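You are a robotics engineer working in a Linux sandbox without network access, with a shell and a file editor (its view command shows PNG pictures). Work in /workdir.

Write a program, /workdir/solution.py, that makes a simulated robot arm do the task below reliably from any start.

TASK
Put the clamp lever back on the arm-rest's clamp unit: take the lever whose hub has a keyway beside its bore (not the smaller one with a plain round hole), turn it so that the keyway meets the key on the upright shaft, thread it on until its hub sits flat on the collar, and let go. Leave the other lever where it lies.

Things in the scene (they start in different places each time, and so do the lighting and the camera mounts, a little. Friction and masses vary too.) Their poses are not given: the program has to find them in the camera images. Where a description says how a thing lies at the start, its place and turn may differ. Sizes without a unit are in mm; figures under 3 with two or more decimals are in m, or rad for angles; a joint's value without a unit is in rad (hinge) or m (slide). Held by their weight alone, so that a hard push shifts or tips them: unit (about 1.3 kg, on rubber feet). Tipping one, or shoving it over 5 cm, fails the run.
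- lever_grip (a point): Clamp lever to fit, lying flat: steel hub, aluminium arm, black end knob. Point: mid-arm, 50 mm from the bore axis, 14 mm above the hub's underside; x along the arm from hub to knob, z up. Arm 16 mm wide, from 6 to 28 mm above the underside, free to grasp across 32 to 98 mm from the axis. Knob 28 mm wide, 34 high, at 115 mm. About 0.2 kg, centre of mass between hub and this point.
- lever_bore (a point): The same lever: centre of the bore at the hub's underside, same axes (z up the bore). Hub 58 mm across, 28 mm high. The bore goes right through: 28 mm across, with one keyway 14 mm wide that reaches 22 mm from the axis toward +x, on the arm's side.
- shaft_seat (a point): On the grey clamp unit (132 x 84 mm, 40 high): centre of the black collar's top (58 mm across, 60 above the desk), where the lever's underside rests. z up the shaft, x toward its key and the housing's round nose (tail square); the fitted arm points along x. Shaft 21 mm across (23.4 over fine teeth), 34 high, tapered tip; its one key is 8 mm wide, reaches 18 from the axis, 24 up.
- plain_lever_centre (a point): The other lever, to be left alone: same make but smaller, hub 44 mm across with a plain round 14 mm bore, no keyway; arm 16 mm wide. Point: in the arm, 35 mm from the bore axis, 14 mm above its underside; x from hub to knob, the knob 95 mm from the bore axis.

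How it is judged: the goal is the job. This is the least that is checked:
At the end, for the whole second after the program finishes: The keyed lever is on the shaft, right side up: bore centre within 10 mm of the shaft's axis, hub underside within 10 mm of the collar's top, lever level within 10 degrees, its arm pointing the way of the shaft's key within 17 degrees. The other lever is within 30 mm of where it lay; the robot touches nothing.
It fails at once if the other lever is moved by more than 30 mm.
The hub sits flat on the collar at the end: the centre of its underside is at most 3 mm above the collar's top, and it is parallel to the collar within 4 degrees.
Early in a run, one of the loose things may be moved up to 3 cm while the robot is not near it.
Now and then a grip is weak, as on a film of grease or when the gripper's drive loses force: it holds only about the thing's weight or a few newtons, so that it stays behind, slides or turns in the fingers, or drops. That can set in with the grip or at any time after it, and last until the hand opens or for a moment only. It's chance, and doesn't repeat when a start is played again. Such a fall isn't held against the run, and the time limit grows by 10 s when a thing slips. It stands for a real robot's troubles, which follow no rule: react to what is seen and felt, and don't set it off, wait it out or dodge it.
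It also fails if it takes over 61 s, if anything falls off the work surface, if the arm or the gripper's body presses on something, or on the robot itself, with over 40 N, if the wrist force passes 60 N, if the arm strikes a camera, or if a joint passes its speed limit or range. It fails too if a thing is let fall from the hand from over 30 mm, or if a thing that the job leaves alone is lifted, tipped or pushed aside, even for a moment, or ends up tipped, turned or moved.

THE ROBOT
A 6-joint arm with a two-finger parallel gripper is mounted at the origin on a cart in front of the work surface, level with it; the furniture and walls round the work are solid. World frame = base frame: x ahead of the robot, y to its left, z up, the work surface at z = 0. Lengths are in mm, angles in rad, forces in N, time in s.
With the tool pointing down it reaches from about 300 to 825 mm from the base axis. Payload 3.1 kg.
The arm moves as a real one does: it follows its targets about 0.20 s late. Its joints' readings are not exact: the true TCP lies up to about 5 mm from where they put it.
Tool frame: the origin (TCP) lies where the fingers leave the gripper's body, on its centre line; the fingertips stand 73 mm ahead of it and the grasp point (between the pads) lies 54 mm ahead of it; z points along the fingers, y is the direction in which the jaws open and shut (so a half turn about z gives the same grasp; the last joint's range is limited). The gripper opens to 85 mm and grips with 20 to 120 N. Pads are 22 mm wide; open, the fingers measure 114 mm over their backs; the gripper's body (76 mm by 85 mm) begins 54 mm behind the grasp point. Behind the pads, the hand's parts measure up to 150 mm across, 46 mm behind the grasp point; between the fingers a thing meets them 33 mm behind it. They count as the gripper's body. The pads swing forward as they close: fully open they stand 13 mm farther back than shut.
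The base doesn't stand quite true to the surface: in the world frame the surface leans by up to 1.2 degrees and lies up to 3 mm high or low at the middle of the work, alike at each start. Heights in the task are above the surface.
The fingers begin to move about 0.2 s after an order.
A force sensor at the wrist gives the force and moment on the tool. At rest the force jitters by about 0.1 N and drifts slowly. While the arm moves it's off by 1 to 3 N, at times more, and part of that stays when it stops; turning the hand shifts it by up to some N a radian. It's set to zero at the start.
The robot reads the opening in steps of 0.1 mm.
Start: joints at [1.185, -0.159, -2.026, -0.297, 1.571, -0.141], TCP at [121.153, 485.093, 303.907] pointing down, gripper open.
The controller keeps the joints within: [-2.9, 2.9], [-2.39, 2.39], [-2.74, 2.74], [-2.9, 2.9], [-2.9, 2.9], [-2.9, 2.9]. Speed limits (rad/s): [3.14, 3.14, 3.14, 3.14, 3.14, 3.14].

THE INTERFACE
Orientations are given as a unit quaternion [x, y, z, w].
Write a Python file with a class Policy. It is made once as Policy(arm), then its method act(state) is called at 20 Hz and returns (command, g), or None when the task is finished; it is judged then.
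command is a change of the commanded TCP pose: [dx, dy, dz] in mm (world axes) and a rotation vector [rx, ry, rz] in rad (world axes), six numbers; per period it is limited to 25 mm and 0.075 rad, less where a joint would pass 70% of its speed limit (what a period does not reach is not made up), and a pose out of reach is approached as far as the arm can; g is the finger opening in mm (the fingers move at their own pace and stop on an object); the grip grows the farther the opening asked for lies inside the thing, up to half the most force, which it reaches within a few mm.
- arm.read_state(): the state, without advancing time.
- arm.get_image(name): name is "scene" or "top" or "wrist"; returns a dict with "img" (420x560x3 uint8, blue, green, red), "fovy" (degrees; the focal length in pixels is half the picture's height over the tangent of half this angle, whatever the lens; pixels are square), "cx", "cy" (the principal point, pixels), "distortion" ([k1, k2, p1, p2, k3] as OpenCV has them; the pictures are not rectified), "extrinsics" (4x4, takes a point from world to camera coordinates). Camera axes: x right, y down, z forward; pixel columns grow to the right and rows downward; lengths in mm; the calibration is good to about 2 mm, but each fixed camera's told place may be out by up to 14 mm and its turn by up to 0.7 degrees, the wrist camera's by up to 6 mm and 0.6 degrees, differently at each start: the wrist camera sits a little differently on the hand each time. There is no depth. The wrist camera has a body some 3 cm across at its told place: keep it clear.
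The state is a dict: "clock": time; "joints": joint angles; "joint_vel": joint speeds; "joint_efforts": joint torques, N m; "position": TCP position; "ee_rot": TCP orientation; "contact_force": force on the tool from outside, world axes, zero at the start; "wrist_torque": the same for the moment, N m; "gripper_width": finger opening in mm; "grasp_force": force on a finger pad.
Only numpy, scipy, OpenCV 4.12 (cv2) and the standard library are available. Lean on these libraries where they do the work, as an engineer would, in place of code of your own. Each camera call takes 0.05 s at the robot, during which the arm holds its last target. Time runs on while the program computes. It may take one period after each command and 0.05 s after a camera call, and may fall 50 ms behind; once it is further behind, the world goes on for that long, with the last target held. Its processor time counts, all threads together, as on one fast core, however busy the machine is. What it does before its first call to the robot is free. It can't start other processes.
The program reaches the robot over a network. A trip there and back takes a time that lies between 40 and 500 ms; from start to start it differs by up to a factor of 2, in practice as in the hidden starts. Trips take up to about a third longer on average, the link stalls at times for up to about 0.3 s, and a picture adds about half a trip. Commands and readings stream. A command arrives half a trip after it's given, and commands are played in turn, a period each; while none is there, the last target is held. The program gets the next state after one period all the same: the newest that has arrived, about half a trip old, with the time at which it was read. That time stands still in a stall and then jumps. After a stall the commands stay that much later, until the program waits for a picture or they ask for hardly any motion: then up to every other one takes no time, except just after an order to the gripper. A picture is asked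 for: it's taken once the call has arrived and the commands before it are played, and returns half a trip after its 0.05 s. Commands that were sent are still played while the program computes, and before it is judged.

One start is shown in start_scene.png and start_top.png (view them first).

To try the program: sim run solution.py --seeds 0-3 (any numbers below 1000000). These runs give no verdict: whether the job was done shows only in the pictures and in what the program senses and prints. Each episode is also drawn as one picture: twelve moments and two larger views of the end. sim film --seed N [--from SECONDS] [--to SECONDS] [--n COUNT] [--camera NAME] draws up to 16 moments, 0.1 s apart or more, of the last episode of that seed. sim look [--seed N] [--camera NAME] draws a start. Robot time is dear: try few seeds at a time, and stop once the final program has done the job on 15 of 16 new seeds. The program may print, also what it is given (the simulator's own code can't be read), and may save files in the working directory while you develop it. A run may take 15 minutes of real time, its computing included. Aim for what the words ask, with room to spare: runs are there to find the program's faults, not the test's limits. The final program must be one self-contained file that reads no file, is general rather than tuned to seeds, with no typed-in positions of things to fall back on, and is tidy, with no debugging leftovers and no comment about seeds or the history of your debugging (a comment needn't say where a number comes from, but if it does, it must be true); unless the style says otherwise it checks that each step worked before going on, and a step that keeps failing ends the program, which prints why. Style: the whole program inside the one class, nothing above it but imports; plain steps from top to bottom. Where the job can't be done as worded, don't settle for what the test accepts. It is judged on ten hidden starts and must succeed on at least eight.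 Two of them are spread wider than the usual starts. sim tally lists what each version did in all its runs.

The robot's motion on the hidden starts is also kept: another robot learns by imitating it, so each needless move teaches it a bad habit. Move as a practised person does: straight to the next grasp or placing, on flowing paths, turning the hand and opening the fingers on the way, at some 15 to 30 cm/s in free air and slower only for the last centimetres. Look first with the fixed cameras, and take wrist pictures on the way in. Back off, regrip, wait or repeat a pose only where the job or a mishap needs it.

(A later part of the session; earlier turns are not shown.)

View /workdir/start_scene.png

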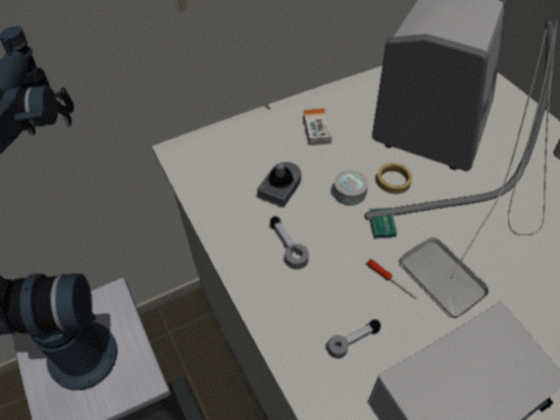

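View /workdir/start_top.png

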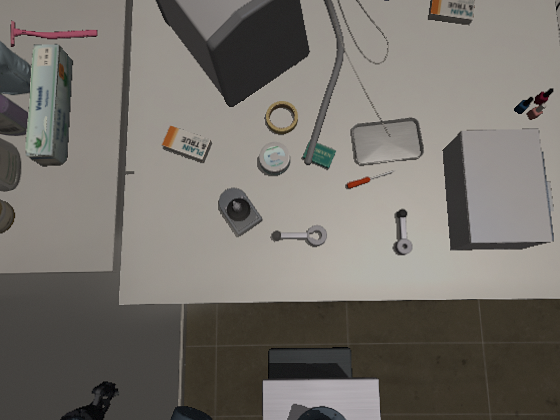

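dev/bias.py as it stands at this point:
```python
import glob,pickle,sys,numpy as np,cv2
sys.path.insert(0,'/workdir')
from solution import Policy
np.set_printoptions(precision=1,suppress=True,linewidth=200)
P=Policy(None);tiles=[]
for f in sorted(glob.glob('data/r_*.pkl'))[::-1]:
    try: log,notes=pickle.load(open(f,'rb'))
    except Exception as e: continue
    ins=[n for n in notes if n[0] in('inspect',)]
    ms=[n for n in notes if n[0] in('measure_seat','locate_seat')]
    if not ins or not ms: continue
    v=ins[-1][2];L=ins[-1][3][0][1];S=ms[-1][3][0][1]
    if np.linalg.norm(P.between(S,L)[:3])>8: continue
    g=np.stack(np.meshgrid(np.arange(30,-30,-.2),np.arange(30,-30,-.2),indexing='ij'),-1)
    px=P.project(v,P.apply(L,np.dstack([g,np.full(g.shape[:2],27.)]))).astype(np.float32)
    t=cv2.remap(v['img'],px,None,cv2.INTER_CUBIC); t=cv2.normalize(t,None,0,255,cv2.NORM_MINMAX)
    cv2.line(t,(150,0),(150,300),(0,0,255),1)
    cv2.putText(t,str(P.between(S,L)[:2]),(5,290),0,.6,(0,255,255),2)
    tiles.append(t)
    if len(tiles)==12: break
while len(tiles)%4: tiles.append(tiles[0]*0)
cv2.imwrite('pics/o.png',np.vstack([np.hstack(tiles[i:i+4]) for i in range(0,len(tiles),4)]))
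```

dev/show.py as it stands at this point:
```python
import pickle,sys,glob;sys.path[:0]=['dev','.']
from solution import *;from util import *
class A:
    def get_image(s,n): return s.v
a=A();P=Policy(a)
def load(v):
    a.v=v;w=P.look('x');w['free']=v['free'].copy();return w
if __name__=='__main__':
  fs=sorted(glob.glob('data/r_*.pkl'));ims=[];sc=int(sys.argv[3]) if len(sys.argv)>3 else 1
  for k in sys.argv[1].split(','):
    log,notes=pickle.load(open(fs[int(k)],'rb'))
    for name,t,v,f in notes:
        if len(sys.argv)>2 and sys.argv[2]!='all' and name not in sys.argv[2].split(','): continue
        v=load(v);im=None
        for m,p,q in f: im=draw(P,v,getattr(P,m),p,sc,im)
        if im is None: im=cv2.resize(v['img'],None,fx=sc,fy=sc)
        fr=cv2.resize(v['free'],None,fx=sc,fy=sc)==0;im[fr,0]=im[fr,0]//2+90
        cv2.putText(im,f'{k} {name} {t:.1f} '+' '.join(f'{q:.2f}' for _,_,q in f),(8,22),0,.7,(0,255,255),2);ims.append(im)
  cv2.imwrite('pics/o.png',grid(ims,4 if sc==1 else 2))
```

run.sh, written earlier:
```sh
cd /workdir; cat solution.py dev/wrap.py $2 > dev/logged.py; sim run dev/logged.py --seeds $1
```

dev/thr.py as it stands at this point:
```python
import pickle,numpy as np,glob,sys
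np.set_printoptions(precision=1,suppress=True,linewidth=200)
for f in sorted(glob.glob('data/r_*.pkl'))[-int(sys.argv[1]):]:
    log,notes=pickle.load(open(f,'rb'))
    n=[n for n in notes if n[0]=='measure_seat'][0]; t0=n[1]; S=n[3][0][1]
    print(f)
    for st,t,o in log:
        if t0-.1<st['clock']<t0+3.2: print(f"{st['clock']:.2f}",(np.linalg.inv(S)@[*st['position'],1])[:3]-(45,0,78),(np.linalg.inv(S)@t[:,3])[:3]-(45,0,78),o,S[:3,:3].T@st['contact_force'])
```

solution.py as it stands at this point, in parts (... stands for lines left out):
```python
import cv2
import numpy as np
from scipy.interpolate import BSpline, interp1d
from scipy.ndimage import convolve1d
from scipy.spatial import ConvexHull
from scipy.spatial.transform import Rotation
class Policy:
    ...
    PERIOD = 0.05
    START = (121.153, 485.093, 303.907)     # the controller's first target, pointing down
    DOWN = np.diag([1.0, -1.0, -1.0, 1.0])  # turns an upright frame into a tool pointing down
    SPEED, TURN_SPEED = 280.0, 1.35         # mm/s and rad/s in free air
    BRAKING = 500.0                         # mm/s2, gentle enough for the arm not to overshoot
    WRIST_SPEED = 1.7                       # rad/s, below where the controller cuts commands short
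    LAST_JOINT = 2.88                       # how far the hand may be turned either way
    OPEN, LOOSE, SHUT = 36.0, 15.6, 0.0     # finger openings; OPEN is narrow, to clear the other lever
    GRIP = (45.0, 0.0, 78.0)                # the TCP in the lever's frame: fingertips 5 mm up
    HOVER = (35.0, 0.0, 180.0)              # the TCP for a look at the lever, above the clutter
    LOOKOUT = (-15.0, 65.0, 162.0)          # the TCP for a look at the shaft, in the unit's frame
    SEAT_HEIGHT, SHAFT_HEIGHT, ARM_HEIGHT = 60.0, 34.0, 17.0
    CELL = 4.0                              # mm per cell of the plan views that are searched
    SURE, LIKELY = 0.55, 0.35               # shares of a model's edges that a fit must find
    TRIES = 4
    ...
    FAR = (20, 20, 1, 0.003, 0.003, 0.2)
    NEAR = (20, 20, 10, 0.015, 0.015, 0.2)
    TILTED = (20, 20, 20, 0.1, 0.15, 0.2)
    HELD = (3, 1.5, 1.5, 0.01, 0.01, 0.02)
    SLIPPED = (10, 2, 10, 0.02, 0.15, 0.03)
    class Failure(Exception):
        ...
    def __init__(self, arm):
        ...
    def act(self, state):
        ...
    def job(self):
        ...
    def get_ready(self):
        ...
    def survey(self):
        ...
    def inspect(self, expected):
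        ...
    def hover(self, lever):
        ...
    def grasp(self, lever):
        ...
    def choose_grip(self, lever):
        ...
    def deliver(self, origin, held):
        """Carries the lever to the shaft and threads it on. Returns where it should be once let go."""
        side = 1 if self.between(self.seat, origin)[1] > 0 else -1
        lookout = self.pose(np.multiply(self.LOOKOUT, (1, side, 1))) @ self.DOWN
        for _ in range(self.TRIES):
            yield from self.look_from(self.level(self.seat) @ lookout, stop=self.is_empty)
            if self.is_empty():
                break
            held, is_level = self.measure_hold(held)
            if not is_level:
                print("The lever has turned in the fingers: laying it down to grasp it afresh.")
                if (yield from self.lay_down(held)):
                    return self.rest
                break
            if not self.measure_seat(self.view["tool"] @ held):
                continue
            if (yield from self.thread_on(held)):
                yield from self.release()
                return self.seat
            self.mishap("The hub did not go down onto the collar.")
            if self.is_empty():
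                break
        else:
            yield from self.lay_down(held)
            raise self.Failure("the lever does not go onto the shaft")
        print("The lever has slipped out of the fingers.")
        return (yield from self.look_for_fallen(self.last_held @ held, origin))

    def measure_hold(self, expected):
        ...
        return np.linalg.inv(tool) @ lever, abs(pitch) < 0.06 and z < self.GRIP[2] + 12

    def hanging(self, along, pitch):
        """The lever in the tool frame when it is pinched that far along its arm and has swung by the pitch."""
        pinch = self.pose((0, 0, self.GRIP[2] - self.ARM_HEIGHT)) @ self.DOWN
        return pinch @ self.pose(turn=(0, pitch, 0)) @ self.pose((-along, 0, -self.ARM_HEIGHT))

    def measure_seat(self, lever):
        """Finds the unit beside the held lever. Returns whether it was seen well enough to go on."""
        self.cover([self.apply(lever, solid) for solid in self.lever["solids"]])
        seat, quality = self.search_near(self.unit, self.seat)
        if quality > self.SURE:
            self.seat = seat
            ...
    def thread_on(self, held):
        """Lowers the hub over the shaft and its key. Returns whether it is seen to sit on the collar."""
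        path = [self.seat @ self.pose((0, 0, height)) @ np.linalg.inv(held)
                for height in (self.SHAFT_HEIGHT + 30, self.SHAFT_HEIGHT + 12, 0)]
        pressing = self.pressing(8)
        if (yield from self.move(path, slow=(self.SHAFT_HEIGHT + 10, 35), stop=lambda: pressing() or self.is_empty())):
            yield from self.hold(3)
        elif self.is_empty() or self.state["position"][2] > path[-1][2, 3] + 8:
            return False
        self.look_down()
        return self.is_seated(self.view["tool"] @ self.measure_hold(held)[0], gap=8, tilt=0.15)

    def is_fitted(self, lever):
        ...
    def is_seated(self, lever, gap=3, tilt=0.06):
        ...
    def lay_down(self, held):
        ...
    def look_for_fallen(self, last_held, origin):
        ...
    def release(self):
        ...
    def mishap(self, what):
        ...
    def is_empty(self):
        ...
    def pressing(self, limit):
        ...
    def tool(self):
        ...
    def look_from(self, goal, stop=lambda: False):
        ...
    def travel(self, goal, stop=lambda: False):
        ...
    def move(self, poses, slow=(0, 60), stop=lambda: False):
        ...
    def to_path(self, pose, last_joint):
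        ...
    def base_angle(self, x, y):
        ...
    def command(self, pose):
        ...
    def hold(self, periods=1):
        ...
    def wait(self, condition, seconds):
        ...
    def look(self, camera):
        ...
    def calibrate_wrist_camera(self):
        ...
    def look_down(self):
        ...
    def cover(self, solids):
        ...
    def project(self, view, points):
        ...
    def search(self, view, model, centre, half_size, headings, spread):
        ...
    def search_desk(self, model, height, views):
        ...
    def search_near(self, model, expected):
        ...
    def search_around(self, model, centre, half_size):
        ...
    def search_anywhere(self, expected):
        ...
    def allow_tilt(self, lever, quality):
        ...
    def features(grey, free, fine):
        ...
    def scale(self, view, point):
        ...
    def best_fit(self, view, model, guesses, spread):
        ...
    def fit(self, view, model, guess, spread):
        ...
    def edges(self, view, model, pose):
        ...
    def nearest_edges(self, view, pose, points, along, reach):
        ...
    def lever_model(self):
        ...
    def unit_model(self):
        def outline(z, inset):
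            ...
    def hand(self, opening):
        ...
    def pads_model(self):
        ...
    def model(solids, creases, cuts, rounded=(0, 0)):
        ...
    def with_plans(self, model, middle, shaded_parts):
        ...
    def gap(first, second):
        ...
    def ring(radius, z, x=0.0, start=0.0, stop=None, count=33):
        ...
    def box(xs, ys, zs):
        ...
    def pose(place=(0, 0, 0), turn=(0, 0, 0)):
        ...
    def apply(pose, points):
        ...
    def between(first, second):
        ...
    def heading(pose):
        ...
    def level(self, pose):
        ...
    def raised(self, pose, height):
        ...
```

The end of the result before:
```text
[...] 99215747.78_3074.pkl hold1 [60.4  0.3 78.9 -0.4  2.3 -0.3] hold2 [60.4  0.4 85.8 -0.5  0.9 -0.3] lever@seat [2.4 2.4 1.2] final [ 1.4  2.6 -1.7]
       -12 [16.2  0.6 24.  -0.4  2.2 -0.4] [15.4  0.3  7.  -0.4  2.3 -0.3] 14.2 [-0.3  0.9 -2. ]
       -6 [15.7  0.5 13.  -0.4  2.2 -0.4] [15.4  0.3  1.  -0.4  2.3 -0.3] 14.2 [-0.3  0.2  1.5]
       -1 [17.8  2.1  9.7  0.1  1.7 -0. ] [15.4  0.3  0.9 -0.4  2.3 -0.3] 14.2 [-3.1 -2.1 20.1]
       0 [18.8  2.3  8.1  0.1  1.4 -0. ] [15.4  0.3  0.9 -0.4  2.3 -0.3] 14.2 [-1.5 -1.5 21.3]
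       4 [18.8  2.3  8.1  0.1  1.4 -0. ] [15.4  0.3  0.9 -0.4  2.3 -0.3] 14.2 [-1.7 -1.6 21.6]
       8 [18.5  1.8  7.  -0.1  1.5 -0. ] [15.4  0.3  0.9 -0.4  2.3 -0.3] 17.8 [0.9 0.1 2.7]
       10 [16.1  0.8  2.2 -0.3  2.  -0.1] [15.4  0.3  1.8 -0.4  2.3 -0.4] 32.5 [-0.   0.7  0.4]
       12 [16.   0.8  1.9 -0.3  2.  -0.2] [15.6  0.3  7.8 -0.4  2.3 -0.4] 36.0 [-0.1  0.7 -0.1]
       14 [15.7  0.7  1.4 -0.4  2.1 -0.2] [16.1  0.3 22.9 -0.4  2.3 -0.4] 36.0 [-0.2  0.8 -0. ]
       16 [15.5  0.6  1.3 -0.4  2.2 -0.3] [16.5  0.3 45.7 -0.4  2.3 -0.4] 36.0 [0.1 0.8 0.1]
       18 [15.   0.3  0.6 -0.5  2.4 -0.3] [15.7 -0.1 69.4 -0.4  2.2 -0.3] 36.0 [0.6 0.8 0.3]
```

```bash
cd /workdir && python3 - <<'E'
s=open('solution.py').read()
def r(a,b):
    global s
    assert s.count(a)==1,a
    s=s.replace(a,b)
r('''        path = [self.seat @ self.pose((0, 0, height)) @ np.linalg.inv(held)
                for height in (self.SHAFT_HEIGHT + 30, self.SHAFT_HEIGHT + 12, 0)]
        pressing = self.pressing(8)
        if (yield from self.move(path, slow=(self.SHAFT_HEIGHT + 10, 35), stop=lambda: pressing() or self.is_empty())):
''','''        # The path is in line well above the tip, so that the arm's sway dies down before the teeth.
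        path = [self.seat @ self.pose((0, 0, height)) @ np.linalg.inv(held)
                for height in (self.SHAFT_HEIGHT + 42, self.SHAFT_HEIGHT + 22, 0)]
        pressing = self.pressing(14)
        if (yield from self.move(path, slow=(self.SHAFT_HEIGHT + 18, 35), stop=lambda: pressing() or self.is_empty())):
''')
open('solution.py','w').write(s)
E
bash dev/run.sh 200-202,206 | grep -v drawn; cat > dev/thr2.py <<'E'
import pickle,numpy as np,glob,sys
np.set_printoptions(precision=1,suppress=True,linewidth=200)
for f in sorted(glob.glob('data/r_*.pkl'))[-int(sys.argv[1]):]:
    log,notes=pickle.load(open(f,'rb'))
    n=[n for n in notes if n[0]=='measure_seat'][-1]; t0=n[1]; I=np.linalg.inv(n[3][0][1])
    t1=[n for n in notes if n[0]=='hold'][-1][1]
    seg=[l for l in log if t0<l[0]['clock']<t1]
    goal=(I@seg[-1][1][:,3])[:3]
    p=np.array([(I@[*l[0]['position'],1])[:3]-goal for l in seg]);F=np.array([l[0]['contact_force'] for l in seg])
    print(f[-12:],round(t1-t0,2),'lateral at h=50,42,34,30,26,20:',np.array([np.hypot(*p[np.abs(p[:,2]-h).argmin(),:2]) for h in(50,42,34,30,26,20)]),'dF',np.linalg.norm(F-F[0],axis=1).max().round(1))
E
python3 dev/thr2.py 9
```

```text
seed 200: ran (16.32 s, 0.63 s of it while the program computed)
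  peaks (forces smoothed over 0.04 s; joint_speed as a share of its limit): {'wrist_N': 9.96, 'joint_speed': 0.28}
  printed:
    r_1799216396.32_4009.pkl pads [ 1.3 -0.9  3.3] 0.92
    0.00 search_desk unit [614.1 329.8  60.1] [ -0.    0.  -25.9] q0.86 
    0.00 search_desk lever [ 595.5 -119.6    0.1] [ -0.   -0.  -97.9] q0.86 
    5.12 inspect lever [ 607.5 -135.2   -1. ] [ -0.4  -0.2 -97.2] q0.92 
    9.97 hold lever [528.4 292.7 142.4] [  0.2   0.2 -26. ] q0.90 tcp-in-lever [45.7  0.2 78.7 -0.1  0.  -1. ] True
    9.97 measure_seat unit [619.8 343.2  49.6] [ -0.7   0.1 -25.5] q0.91 
    13.08 hold lever [620.4 343.8  51.5] [ -0.7   0.  -25.6] q0.90 tcp-in-lever [45.7 -0.1 78.7 -0.1  0.1 -0.8] True
         seated True [ 0.3  0.8  1.9  0.  -0.1 -0.1] F [-5.2 -4.   6.8]
    14.88 inspect lever [620.4 344.2  51.8] [ -0.3   0.5 -25.4] q0.87 
         seated True [0.1 1.1 2.2 0.4 0.3 0.2] F [0.1 0.2 0.2]
    The lever is on the shaft, flat on the collar.
seed 201: ran (17.09 s, 0.61 s of it while the program computed)
  peaks (forces smoothed over 0.04 s; joint_speed as a share of its limit): {'wrist_N': 4.07, 'joint_speed': 0.46}
  printed:
    r_1799216396.31_4010.pkl pads [-0.4 -1.1  3.5] 0.94
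    0.00 search_desk unit [493.2 234.7  60.1] [-0.  0.  7.] q0.91 
    0.00 search_desk lever [565.4  54.7   0. ] [   0.     0.  -151.5] q0.81 
    5.87 inspect lever [542.7  56.   -3.5] [   0.3   -0.3 -150.9] q0.91 
    10.89 hold lever [439.4 158.8 140.3] [-0.2  0.2  1.2] q0.83 tcp-in-lever [44.8  0.3 78.7 -0.   0.   0.3] True
    10.89 measure_seat unit [492.5 225.7  53.5] [-1.   0.5  6.6] q0.93 
    13.93 hold lever [492.6 226.4  54.4] [-1.   0.4  6.6] q0.89 tcp-in-lever [44.9  0.2 78.7 -0.   0.1  0.3] True
         seated True [ 0.2  0.7  0.9  0.  -0.1 -0. ] F [ 0.5 -1.2  2.2]
    15.65 inspect lever [492.7 226.4  53.2] [-0.3  0.4  6.5] q0.88 
         seated True [ 0.2  0.6 -0.3  0.7 -0.1 -0.1] F [ 1.7 -0.5  0. ]
    The lever is on the shaft, flat on the collar.
seed 202: ran (17.85 s, 0.61 s of it while the program computed)
  peaks (forces smoothed over 0.04 s; joint_speed as a share of its limit): {'wrist_N': 13.09, 'joint_speed': 0.31}
  printed:
    r_1799216396.30_4012.pkl pads [-4.3 -2.3  3.4] 0.93
    0.00 search_desk unit [567.9 258.6  60.2] [-0.   0.  13.6] q0.79 
    0.00 search_desk lever [ 643.4 -127.7    0.1] [  -0.    -0.  -115.3] q0.69 
    5.85 inspect lever [ 628.9 -121.5   -1.8] [  -0.3   -0.1 -114.8] q0.89 
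    10.94 hold lever [522.2 173.8 142.1] [-0.1  0.2 10.7] q0.77 tcp-in-lever [44.9  0.4 78.  -0.1  0.  -0.4] True
    10.94 measure_seat unit [531.4 274.4  52. ] [-0.7  0.5 14.9] q0.92 
    14.25 hold lever [534.2 276.1  57.2] [-0.7 -0.2 14.7] q0.79 tcp-in-lever [45.2  0.1 77.4 -0.1  0.2 -0.3] True
         seated True [ 3.1  0.8  5.3  0.1 -0.7 -0.2] F [ 1.9 -0.9 12.6]
    16.34 inspect lever [534.4 276.   51.6] [-0.2  0.2 14.8] q0.82 
         seated True [ 3.3  0.8 -0.3  0.5 -0.3 -0.2] F [ 1.8 -0.2 -0.4]
    The lever is on the shaft, flat on the collar.
seed 206: ran (17.53 s, 0.88 s of it while the program computed)
  peaks (forces smoothed over 0.04 s; joint_speed as a share of its limit): {'wrist_N': 3.32, 'joint_speed': 0.38}
  printed:
    r_1799216396.30_4013.pkl pads [2.4 0.2 3.4] 0.9
    0.00 search_desk unit [575.7 147.5  60. ] [ -0.    0.  -14.1] q0.52 
    0.00 search_desk unit [578.1 146.7  59.8] [ -0.   0. -14.] q0.52 
    0.00 search_desk lever [ 468.4 -314.9    0.1] [ 0.   0.  39.6] q0.87 
    6.22 inspect lever [ 456.3 -297.6    2. ] [ 0.2  0.3 39.1] q0.89 
    10.89 hold lever [495.6  94.2 140.9] [  0.    0.3 -11.8] q0.91 tcp-in-lever [45.   0.2 78.5 -0.  -0.  -0.4] True
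    10.89 measure_seat unit [580.3 151.7  54.4] [ -0.7   0.3 -14.2] q0.79 
    14.07 hold lever [580.4 152.1  55.2] [ -0.8   0.2 -14.3] q0.87 tcp-in-lever [45.1  0.1 78.4 -0.  -0.  -0.4] True
         seated True [-0.1  0.4  0.8 -0.  -0.  -0.1] F [0.6 0.5 0.7]
    16.04 inspect lever [580.4 152.8  54.6] [ -0.1   0.2 -14.6] q0.89 
         seated True [-0.2  1.1  0.2  0.6 -0.  -0.3] F [0.9 0.6 0.1]
    The lever is on the shaft, flat on the collar.
4 run
.36_3313.pkl 2.85 lateral at h=50,42,34,30,26,20: [8.4 2.  1.3 2.  1.1 0.6] dF 1.2
.38_3314.pkl 2.96 lateral at h=50,42,34,30,26,20: [6.8 1.5 1.1 2.1 1.2 0.8] dF 2.1
.92_3565.pkl 2.8 lateral at h=50,42,34,30,26,20: [6.3 2.5 2.4 1.5 0.9 0.4] dF 2.4
.66_3885.pkl 2.98 lateral at h=50,42,34,30,26,20: [6.9 1.5 2.3 1.4 1.1 0.6] dF 1.6
.69_3884.pkl 3.07 lateral at h=50,42,34,30,26,20: [4.9 2.2 2.9 2.7 1.6 0.5] dF 7.4
.30_4012.pkl 3.31 lateral at h=50,42,34,30,26,20: [3.5 3.  1.  0.5 0.2 0.1] dF 12.4
.30_4013.pkl 3.18 lateral at h=50,42,34,30,26,20: [1.5 2.1 0.9 0.6 0.3 0.1] dF 2.4
.31_4010.pkl 3.04 lateral at h=50,42,34,30,26,20: [0.3 1.7 0.6 0.4 0.3 0.2] dF 1.7
.32_4009.pkl 3.12 lateral at h=50,42,34,30,26,20: [2.5 2.1 1.  0.6 0.4 0.2] dF 1.5
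```

```bash
cd /workdir && python3 - <<'E'
import pickle,numpy as np,glob,sys
np.set_printoptions(precision=1,suppress=True,linewidth=200)
log,notes=pickle.load(open('data/r_1799216396.30_4012.pkl','rb'))
n=[n for n in notes if n[0]=='measure_seat'][0]; t0=n[1]; S=n[3][0][1]
for st,t,o in log:
    if t0+1<st['clock']<t0+4.4: print(f"{st['clock']:.2f}",(np.linalg.inv(S)@[*st['position'],1])[:3]-(45,0,78),(np.linalg.inv(S)@t[:,3])[:3]-(45,0,78),o,S[:3,:3].T@st['contact_force'],np.round(S[:3,:3].T@st['wrist_torque']*1000),round(st['grasp_force']),round(st['gripper_width'],1))
E
python3 dev/bias.py; sim film --seed 202 --from 12.8 --to 15.2 --n 12 --camera wrist
```

View /workdir/pics/o.png

```text
11.96 [-14.5 -41.2  81.1] [-0.1  0.4 47.4] 0.0 [ 2.4 -1.2 -1.9] [ -3. -88.   9.] 59 14.8
12.01 [-11.5 -31.8  78.4] [-0.1  0.4 45.6] 0.0 [ 1.9 -0.9 -1.6] [ 38. -96.   8.] 59 14.8
12.06 [ -8.9 -23.2  75.1] [-0.1  0.4 43.9] 0.0 [ 1.7 -1.3 -2. ] [ 30. -95.   8.] 59 14.8
12.11 [ -7.  -15.4  71.4] [-0.1  0.4 42.1] 0.0 [ 1.4 -0.4 -2.4] [ 40. -78.  -4.] 59 14.8
12.16 [-5.3 -8.5 67.8] [-0.1  0.4 40.4] 0.0 [ 2.  -0.2 -1.8] [ 40. -84.  -5.] 59 14.8
12.21 [-4.2 -2.3 64.4] [-0.1  0.4 38.6] 0.0 [ 2.4 -0.5 -1.9] [  42. -102.   -1.] 59 14.8
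12.26 [-3.7  2.9 60.9] [-0.1  0.4 36.9] 0.0 [ 0.6 -0.1 -2.4] [ 37. -54.   6.] 59 14.8
12.31 [-2.7  3.1 57.5] [-0.1  0.4 35.1] 0.0 [ 0.9 -0.4 -2.7] [-17. -52.  32.] 59 14.8
12.36 [-1.6  1.9 54.8] [-0.1  0.4 33.4] 0.0 [ 1.4 -0.4 -2.6] [ 12. -83.  17.] 59 14.8
12.41 [-0.3  0.5 53. ] [-0.1  0.4 31.6] 0.0 [ 1.3 -0.5 -2.2] [ 17. -77.   2.] 59 14.8
12.46 [ 0.8 -1.  51.6] [-0.1  0.4 29.9] 0.0 [ 1.7 -0.2 -1.6] [ 10. -56.  44.] 59 14.8
12.51 [ 1.8 -2.5 50.5] [-0.1  0.4 28.1] 0.0 [ 2.9 -1.  -6. ] [  34. -684.    0.] 60 14.7
12.56 [ 2.7 -4.  49.1] [-0.1  0.4 26.4] 0.0 [ 2.2 -1.8 -1.8] [-25. -79.   2.] 60 14.7
12.61 [ 2.8 -2.8 47.9] [-0.1  0.4 24.6] 0.0 [ 2.3 -0.5 -1.3] [ 47. -87.  20.] 60 14.7
12.66 [ 2.5 -2.1 45.7] [-0.1  0.4 22.9] 0.0 [ 2.  -0.6 -1.1] [ 41. -65.   7.] 60 14.7
12.71 [ 1.9 -1.9 43. ] [-0.1  0.4 21.1] 0.0 [ 2.  -1.  -1.7] [-26. -65.  16.] 60 14.7
12.76 [ 1.5 -1.5 40.6] [-0.1  0.4 19.4] 0.0 [ 1.3 -0.8 -1.8] [-14. -64.   3.] 60 14.7
12.81 [ 1.2 -1.  38.6] [-0.1  0.4 17.6] 0.0 [ 1.4 -1.  -2. ] [  3. -59.  13.] 60 14.7
12.86 [ 0.9 -0.6 36.5] [-0.1  0.4 15.9] 0.0 [ 1.6 -0.9 -1.8] [-11. -77.   7.] 60 14.7
12.91 [ 0.7 -0.3 34.5] [-0.1  0.4 14.1] 0.0 [ 1.5 -1.2 -2. ] [  2. -64.  -1.] 60 14.7
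12.96 [ 0.5 -0.  32.6] [-0.1  0.4 12.4] 0.0 [ 1.5 -0.5 -2.1] [  3. -70.  -3.] 60 14.7
13.01 [ 0.3  0.1 30.7] [-0.1  0.4 10.6] 0.0 [ 1.5 -0.6 -2. ] [ 13. -72.   5.] 60 14.7
13.06 [ 0.2  0.3 28.9] [-0.1  0.4  8.9] 0.0 [ 1.4 -0.9 -1.7] [ 12. -68.   7.] 60 14.7
13.11 [ 0.2  0.4 27.1] [-0.1  0.4  7.1] 0.0 [ 1.6 -0.9 -1.6] [ -9. -79.   4.] 60 14.7
13.16 [ 0.1  0.5 25.2] [-0.1  0.4  5.4] 0.0 [ 1.5 -0.5 -2. ] [  7. -77.  17.] 60 14.7
13.21 [ 0.1  0.4 23.5] [-0.1  0.4  3.7] 0.0 [ 1.5 -0.8 -2. ] [-26. -75.   7.] 60 14.7
13.26 [ 0.   0.4 21.7] [-0.1  0.4  2.2] 0.0 [ 1.6 -1.  -2.2] [ 13. -76.   0.] 60 14.7
13.31 [ 0.   0.4 19.9] [-0.1  0.4  1.1] 0.0 [ 1.7 -0.8 -2.5] [ -3. -60.   3.] 60 14.7
13.36 [ 0.   0.5 18.1] [-0.1  0.4  0.4] 0.0 [ 1.6 -0.8 -1.9] [ 11. -71.  15.] 60 14.7
13.41 [-0.   0.5 16.3] [-0.1  0.4  0.1] 0.0 [ 1.7 -0.9 -1.9] [ -1. -69.  12.] 60 14.7
13.46 [-0.   0.5 14.6] [-0.1  0.4 -0. ] 0.0 [ 1.6 -0.9 -2.1] [  4. -81.  11.] 60 14.7
13.51 [-0.   0.5 12.8] [-0.1  0.4 -0. ] 0.0 [ 1.7 -1.2 -1.8] [  5. -66.  17.] 60 14.7
13.56 [-0.1  0.5 11.1] [-0.1  0.4 -0. ] 0.0 [ 1.7 -0.8 -2.1] [  6. -60.   9.] 60 14.7
13.61 [-0.1  0.5  9.3] [-0.1  0.4 -0. ] 0.0 [ 1.5 -0.5 -0.9] [-5. -4.  7.] 60 14.7
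13.66 [0.4 0.6 8.7] [-0.1  0.4 -0. ] 0.0 [-0.5 -1.3  5.6] [-72. 904.  29.] 61 14.7
13.71 [1.  0.7 8.4] [-0.1  0.4 -0. ] 36.0 [-1.  -1.  10.1] [ -64. 1315.   19.] 62 14.7
14.30 [2.3 0.7 5. ] [-0.1  0.4 -0. ] 36.0 [ 1.4 -1.3 12.7] [-43. 918.  18.] 62 14.7
14.35 [2.3 0.8 5. ] [-0.1  0.4 -0. ] 36.0 [ 1.4 -1.5 12.7] [-109.  943.   44.] 62 14.7
14.40 [2.3 0.7 5. ] [-0.1  0.4 -0. ] 36.0 [ 1.4 -1.3 12.7] [-59. 928.  30.] 62 14.7
14.45 [2.3 0.8 5. ] [-0.1  0.4 -0. ] 36.0 [ 1.4 -1.4 12.7] [-82. 926.  42.] 62 14.7
14.50 [2.3 0.7 5. ] [-0.1  0.4 -0. ] 36.0 [ 1.4 -1.3 12.7] [-73. 935.  34.] 62 14.7
14.55 [2.3 0.7 5. ] [-0.1  0.4 -0. ] 36.0 [ 1.4 -1.3 12.6] [-85. 945.  37.] 62 14.7
14.60 [2.3 0.7 5. ] [-0.1  0.4 -0. ] 36.0 [ 1.4 -1.5 12.7] [-85. 933.  30.] 62 14.7
14.65 [2.3 0.7 5. ] [-0.1  0.4 -0. ] 36.0 [ 1.4 -1.4 12.6] [-65. 945.  31.] 62 14.7
14.70 [2.3 0.7 5. ] [-0.1  0.4 -0. ] 36.0 [ 1.3 -1.4 12.7] [-72. 925.  31.] 62 14.7
14.75 [2.3 0.7 5. ] [-0.1  0.4 -0. ] 36.0 [ 1.3 -1.4 12.7] [-70. 938.  40.] 62 14.7
14.80 [2.1 0.7 4.6] [-0.1  0.4 -0. ] 36.0 [ 1.9 -1.2  2. ] [  7. -53.  13.] 0 17.2
14.85 [0.7 0.7 1.5] [-0.1  0.4  0.1] 36.0 [ 1.2 -1.  -1.3] [13. 31. 14.] 0 24.3
14.90 [0.3 0.6 0.6] [-0.1  0.4  0.9] 36.0 [ 1.5 -0.9 -0.3] [ 9.  7. -3.] 0 31.7
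14.95 [0.4 0.6 0.8] [-0.1  0.4  2.9] 36.0 [ 1.7 -0.8  0.3] [  6. -13.  11.] 0 35.9
15.00 [0.3 0.6 0.6] [-0.1  0.4  6.8] 36.0 [ 1.7 -1.  -0.1] [12. -5.  6.] 0 36.0
15.05 [0.4 0.6 0.7] [-0.1  0.4 13.2] 36.0 [ 1.8 -0.9  0. ] [11. -7.  2.] 0 36.0
15.10 [0.4 0.6 0.7] [-0.1  0.4 21.9] 36.0 [ 1.8 -0.7  0. ] [10. -4.  1.] 0 36.0
15.15 [0.3 0.6 0.6] [-0.1  0.3 32.4] 36.0 [ 1.6 -0.9 -0.3] [ 7. 10.  8.] 0 36.0
15.20 [0.4 0.6 0.7] [-0.2  0.2 44. ] 36.0 [ 1.6 -0.9  0.1] [1. 5. 9.] 0 36.0
15.25 [0.4 0.6 0.6] [-0.3  0.1 55.5] 36.0 [ 1.6 -0.8  0.1] [14.  7. 12.] 0 36.0
15.30 [0.3 0.6 0.5] [-0.5 -0.1 66.4] 36.0 [ 1.6 -0.9  0.1] [-8. -5.  9.] 0 36.0
picture: /workdir/pics/part_7_202.png
```

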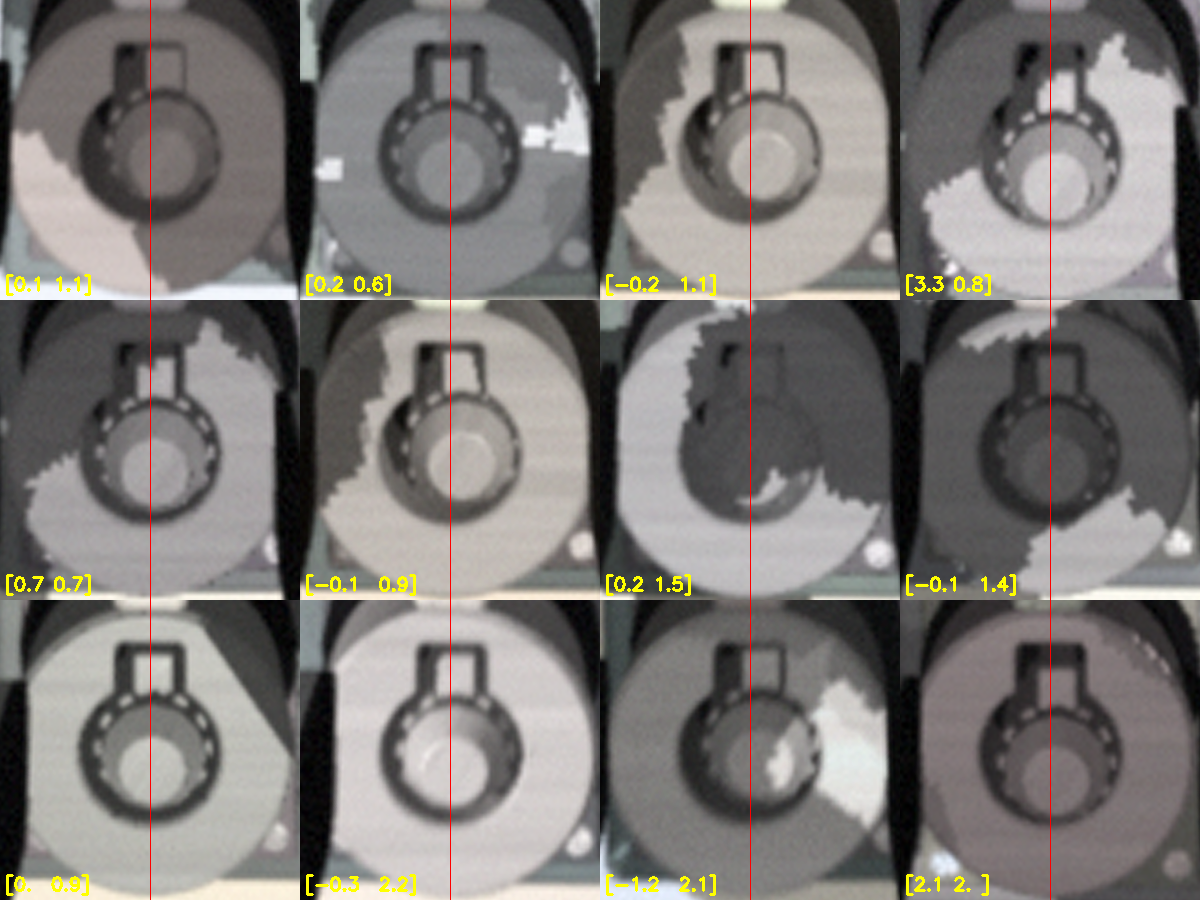

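```bash
cd /workdir && sim film --seed 202 --from 12.2 --to 14.5 --n 12 --camera wrist; python3 dev/show.py -4 hold
```

View /workdir/pics/part_8_202.png

View /workdir/pics/o.png

```text
picture: /workdir/pics/part_8_202.png
```

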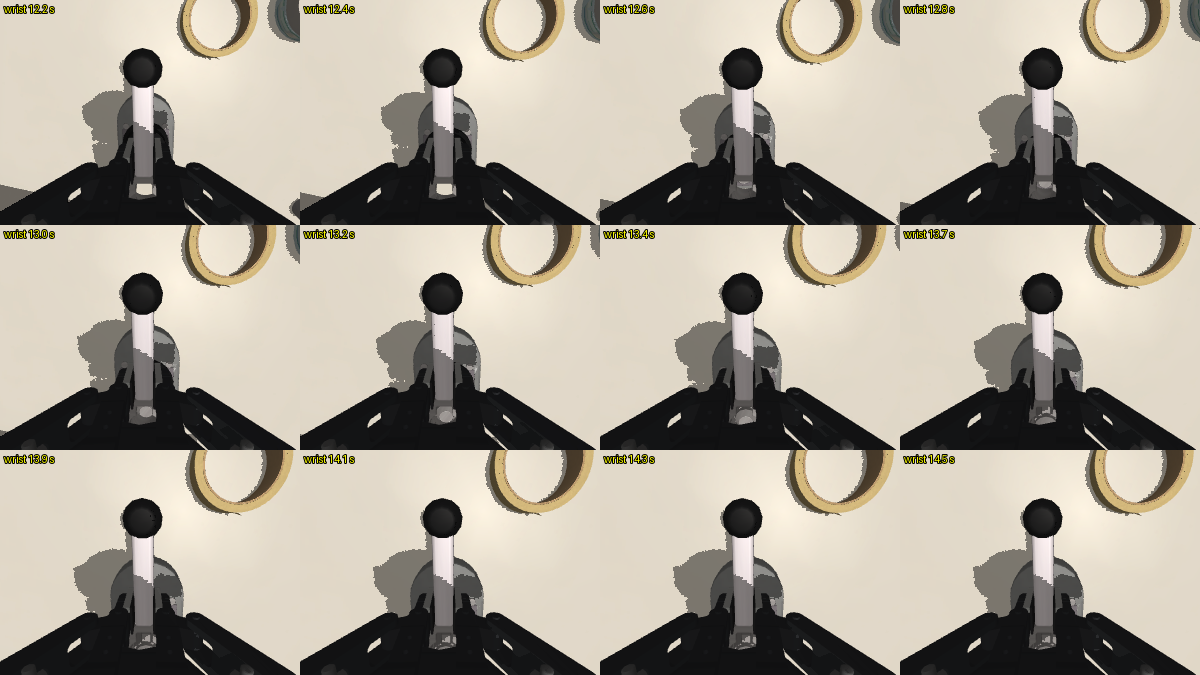

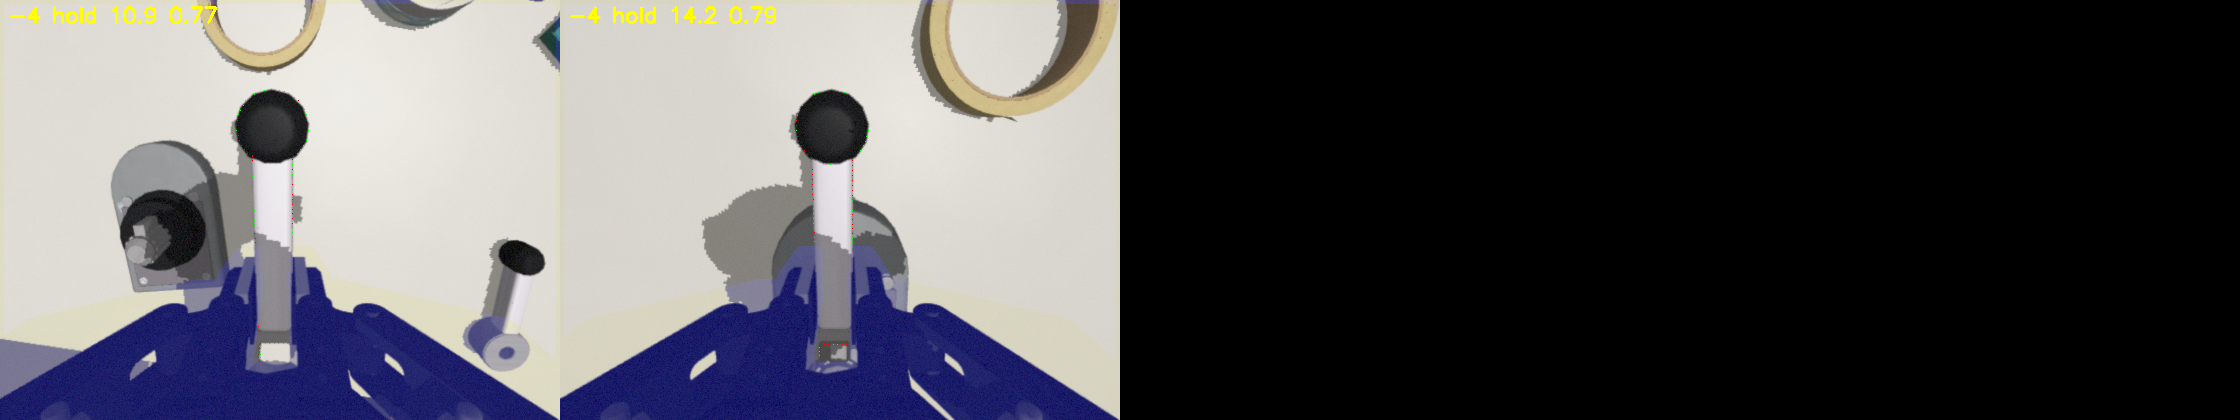

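```bash
cd /workdir && sed -i 's/path\[-1\]\[2, 3\] + 8:/path[-1][2, 3] + 15:/' solution.py && sed -n 203,216p solution.py && awk 'length>120{print FNR": "length}' solution.py; sim run solution.py --seeds 300-307 | grep -v "printed:"
```

```text
    def thread_on(self, held):
        """Lowers the hub over the shaft and its key. Returns whether it is seen to sit on the collar."""
        # The path is in line well above the tip, so that the arm's sway dies down before the teeth.
        path = [self.seat @ self.pose((0, 0, height)) @ np.linalg.inv(held)
                for height in (self.SHAFT_HEIGHT + 42, self.SHAFT_HEIGHT + 22, 0)]
        pressing = self.pressing(14)
        if (yield from self.move(path, slow=(self.SHAFT_HEIGHT + 18, 35), stop=lambda: pressing() or self.is_empty())):
            yield from self.hold(3)
        elif self.is_empty() or self.state["position"][2] > path[-1][2, 3] + 15:
            return False
        self.look_down()
        return self.is_seated(self.view["tool"] @ self.measure_hold(held)[0], gap=8, tilt=0.15)

    def is_fitted(self, lever):
seed 300: ran (16.52 s, 0.57 s of it while the program computed)
  peaks (forces smoothed over 0.04 s; joint_speed as a share of its limit): {'wrist_N': 5.41, 'joint_speed': 0.52}
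    The lever is on the shaft, flat on the collar.
seed 301: ran (19.15 s, 0.57 s of it while the program computed)
  peaks (forces smoothed over 0.04 s; joint_speed as a share of its limit): {'wrist_N': 3.63, 'joint_speed': 0.39}
    The lever is on the shaft, flat on the collar.
seed 302: ran (19.41 s, 0.62 s of it while the program computed)
  peaks (forces smoothed over 0.04 s; joint_speed as a share of its limit): {'wrist_N': 6.34, 'joint_speed': 0.51}
    The lever has slipped out of the fingers.
    The lever is not on the collar yet.
    The lever is on the shaft, flat on the collar.
seed 303: ran (17.01 s, 0.57 s of it while the program computed)
  peaks (forces smoothed over 0.04 s; joint_speed as a share of its limit): {'wrist_N': 4.45, 'joint_speed': 0.32}
    The lever is on the shaft, flat on the collar.
seed 304: ran (15.9 s, 0.57 s of it while the program computed)
  peaks (forces smoothed over 0.04 s; joint_speed as a share of its limit): {'wrist_N': 4.01, 'joint_speed': 0.52}
    The lever is on the shaft, flat on the collar.
seed 305: ran (21.84 s, 0.75 s of it while the program computed)
  peaks (forces smoothed over 0.04 s; joint_speed as a share of its limit): {'wrist_N': 6.29, 'joint_speed': 0.42}
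    The lever is on the shaft, flat on the collar.
seed 306: ran (17.15 s, 0.58 s of it while the program computed)
  peaks (forces smoothed over 0.04 s; joint_speed as a share of its limit): {'wrist_N': 5.56, 'joint_speed': 0.31}
    The lever is on the shaft, flat on the collar.
seed 307: ran (17.3 s, 0.57 s of it while the program computed)
  peaks (forces smoothed over 0.04 s; joint_speed as a share of its limit): {'wrist_N': 5.87, 'joint_speed': 0.29}
    The lever is on the shaft, flat on the collar.
seed 300 drawn, picture: /workdir/pics/film_105_300.png
seed 301 drawn, picture: /workdir/pics/film_105_301.png
seed 302 drawn, picture: /workdir/pics/film_105_302.png
seed 303 drawn, picture: /workdir/pics/film_105_303.png
seed 304 drawn, picture: /workdir/pics/film_105_304.png
seed 305 drawn, picture: /workdir/pics/film_105_305.png
seed 306 drawn, picture: /workdir/pics/film_105_306.png
seed 307 drawn, picture: /workdir/pics/film_105_307.png
8 run
```

```bash
cd /workdir && sim run solution.py --seeds 308-315 | grep -v "printed:"; sim tally | tail -2
```

View /workdir/pics/film_105_305.png

```text
seed 308: ran (14.77 s, 0.67 s of it while the program computed)
  peaks (forces smoothed over 0.04 s; joint_speed as a share of its limit): {'wrist_N': 3.52, 'joint_speed': 0.23}
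    The lever is on the shaft, flat on the collar.
seed 309: ran (16.28 s, 0.65 s of it while the program computed)
  peaks (forces smoothed over 0.04 s; joint_speed as a share of its limit): {'wrist_N': 3.58, 'joint_speed': 0.52}
    The lever is on the shaft, flat on the collar.
seed 310: ran (16.47 s, 0.59 s of it while the program computed)
  peaks (forces smoothed over 0.04 s; joint_speed as a share of its limit): {'wrist_N': 5.65, 'joint_speed': 0.28}
    The lever is on the shaft, flat on the collar.
seed 311: ran (19.53 s, 0.65 s of it while the program computed)
  peaks (forces smoothed over 0.04 s; joint_speed as a share of its limit): {'wrist_N': 3.39, 'joint_speed': 0.26}
    The lever has slipped out of the fingers.
    The lever is not on the collar yet.
    The lever is on the shaft, flat on the collar.
seed 312: ran (16.3 s, 0.62 s of it while the program computed)
  peaks (forces smoothed over 0.04 s; joint_speed as a share of its limit): {'wrist_N': 17.01, 'joint_speed': 0.49}
    The lever is on the shaft, flat on the collar.
seed 313: ran (18.09 s, 0.59 s of it while the program computed)
  peaks (forces smoothed over 0.04 s; joint_speed as a share of its limit): {'wrist_N': 4.16, 'joint_speed': 0.39}
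    The lever is on the shaft, flat on the collar.
seed 314: ran (17.88 s, 0.61 s of it while the program computed)
  peaks (forces smoothed over 0.04 s; joint_speed as a share of its limit): {'wrist_N': 5.52, 'joint_speed': 0.33}
    The lever is on the shaft, flat on the collar.
seed 315: ran (18.04 s, 0.52 s of it while the program computed)
  peaks (forces smoothed over 0.04 s; joint_speed as a share of its limit): {'wrist_N': 3.14, 'joint_speed': 0.45}
    The lever is on the shaft, flat on the collar.
seed 308 drawn, picture: /workdir/pics/film_113_308.png
seed 309 drawn, picture: /workdir/pics/film_113_309.png
seed 310 drawn, picture: /workdir/pics/film_113_310.png
seed 311 drawn, picture: /workdir/pics/film_113_311.png
seed 312 drawn, picture: /workdir/pics/film_113_312.png
seed 313 drawn, picture: /workdir/pics/film_113_313.png
seed 314 drawn, picture: /workdir/pics/film_113_314.png
seed 315 drawn, picture: /workdir/pics/film_113_315.png
8 run
version 23, dev/logged.py: 4 runs, on seeds 200-202,206; peak wrist force 13 N, highest fall 0 mm, largest shift of a thing to be left alone 0 mm
version 24, solution.py as it stands: 16 runs, on seeds 300-315; peak wrist force 17 N, highest fall 0 mm, largest shift of a thing to be left alone 0 mm
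```

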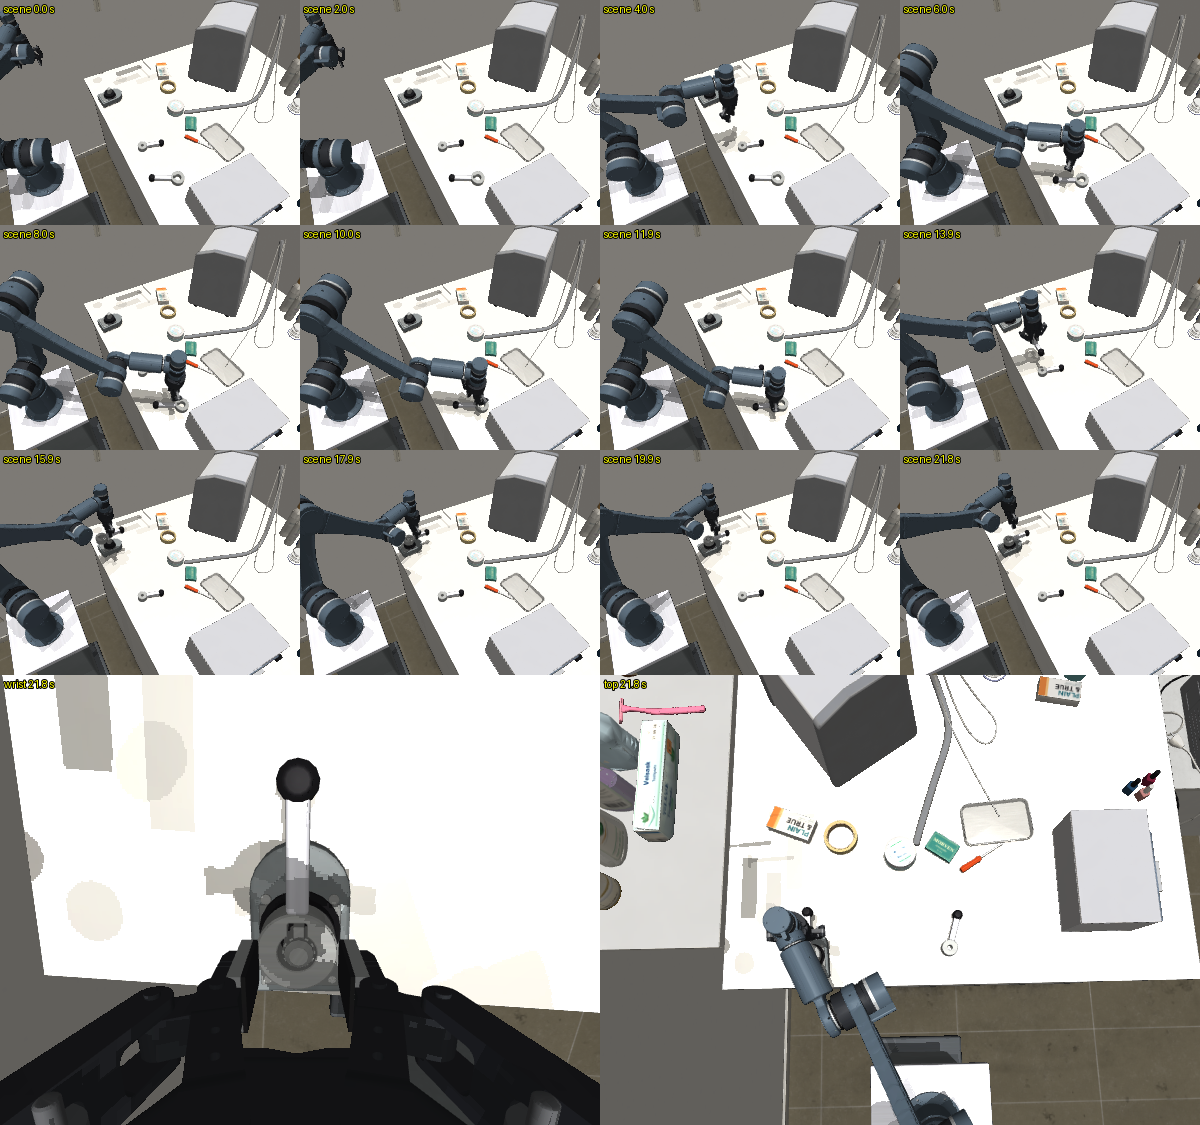

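```bash
cd /workdir && python3 - <<'E'
import cv2,numpy as np,glob
ims=[]
for s in range(300,316):
    i=cv2.imread(glob.glob(f'pics/film_*_{s}.png')[0])[675+40:675+360,140:460].copy()
    cv2.putText(i,str(s),(5,25),0,.8,(0,0,255),2);ims.append(i)
cv2.imwrite('pics/o.png',np.vstack([np.hstack(ims[i:i+4]) for i in range(0,16,4)]))
E
grep -n -i "seed\|debug\|pickle\|open(" solution.py; wc -l solution.py
```

View /workdir/pics/o.png

```text
675 solution.py
```

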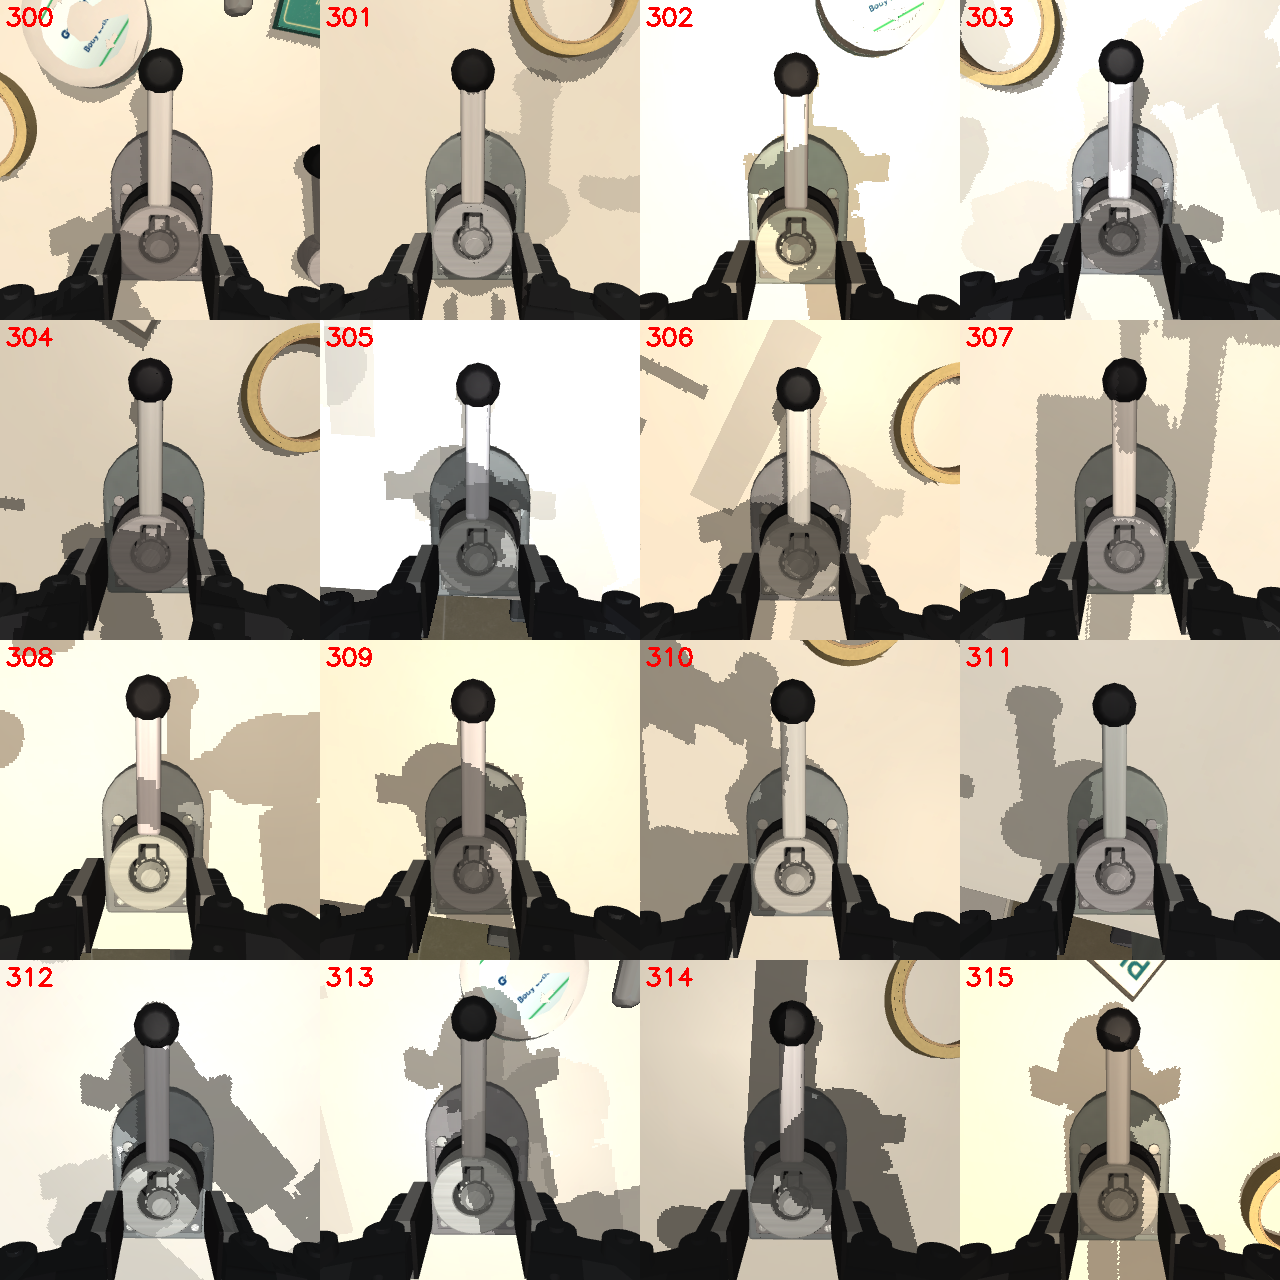

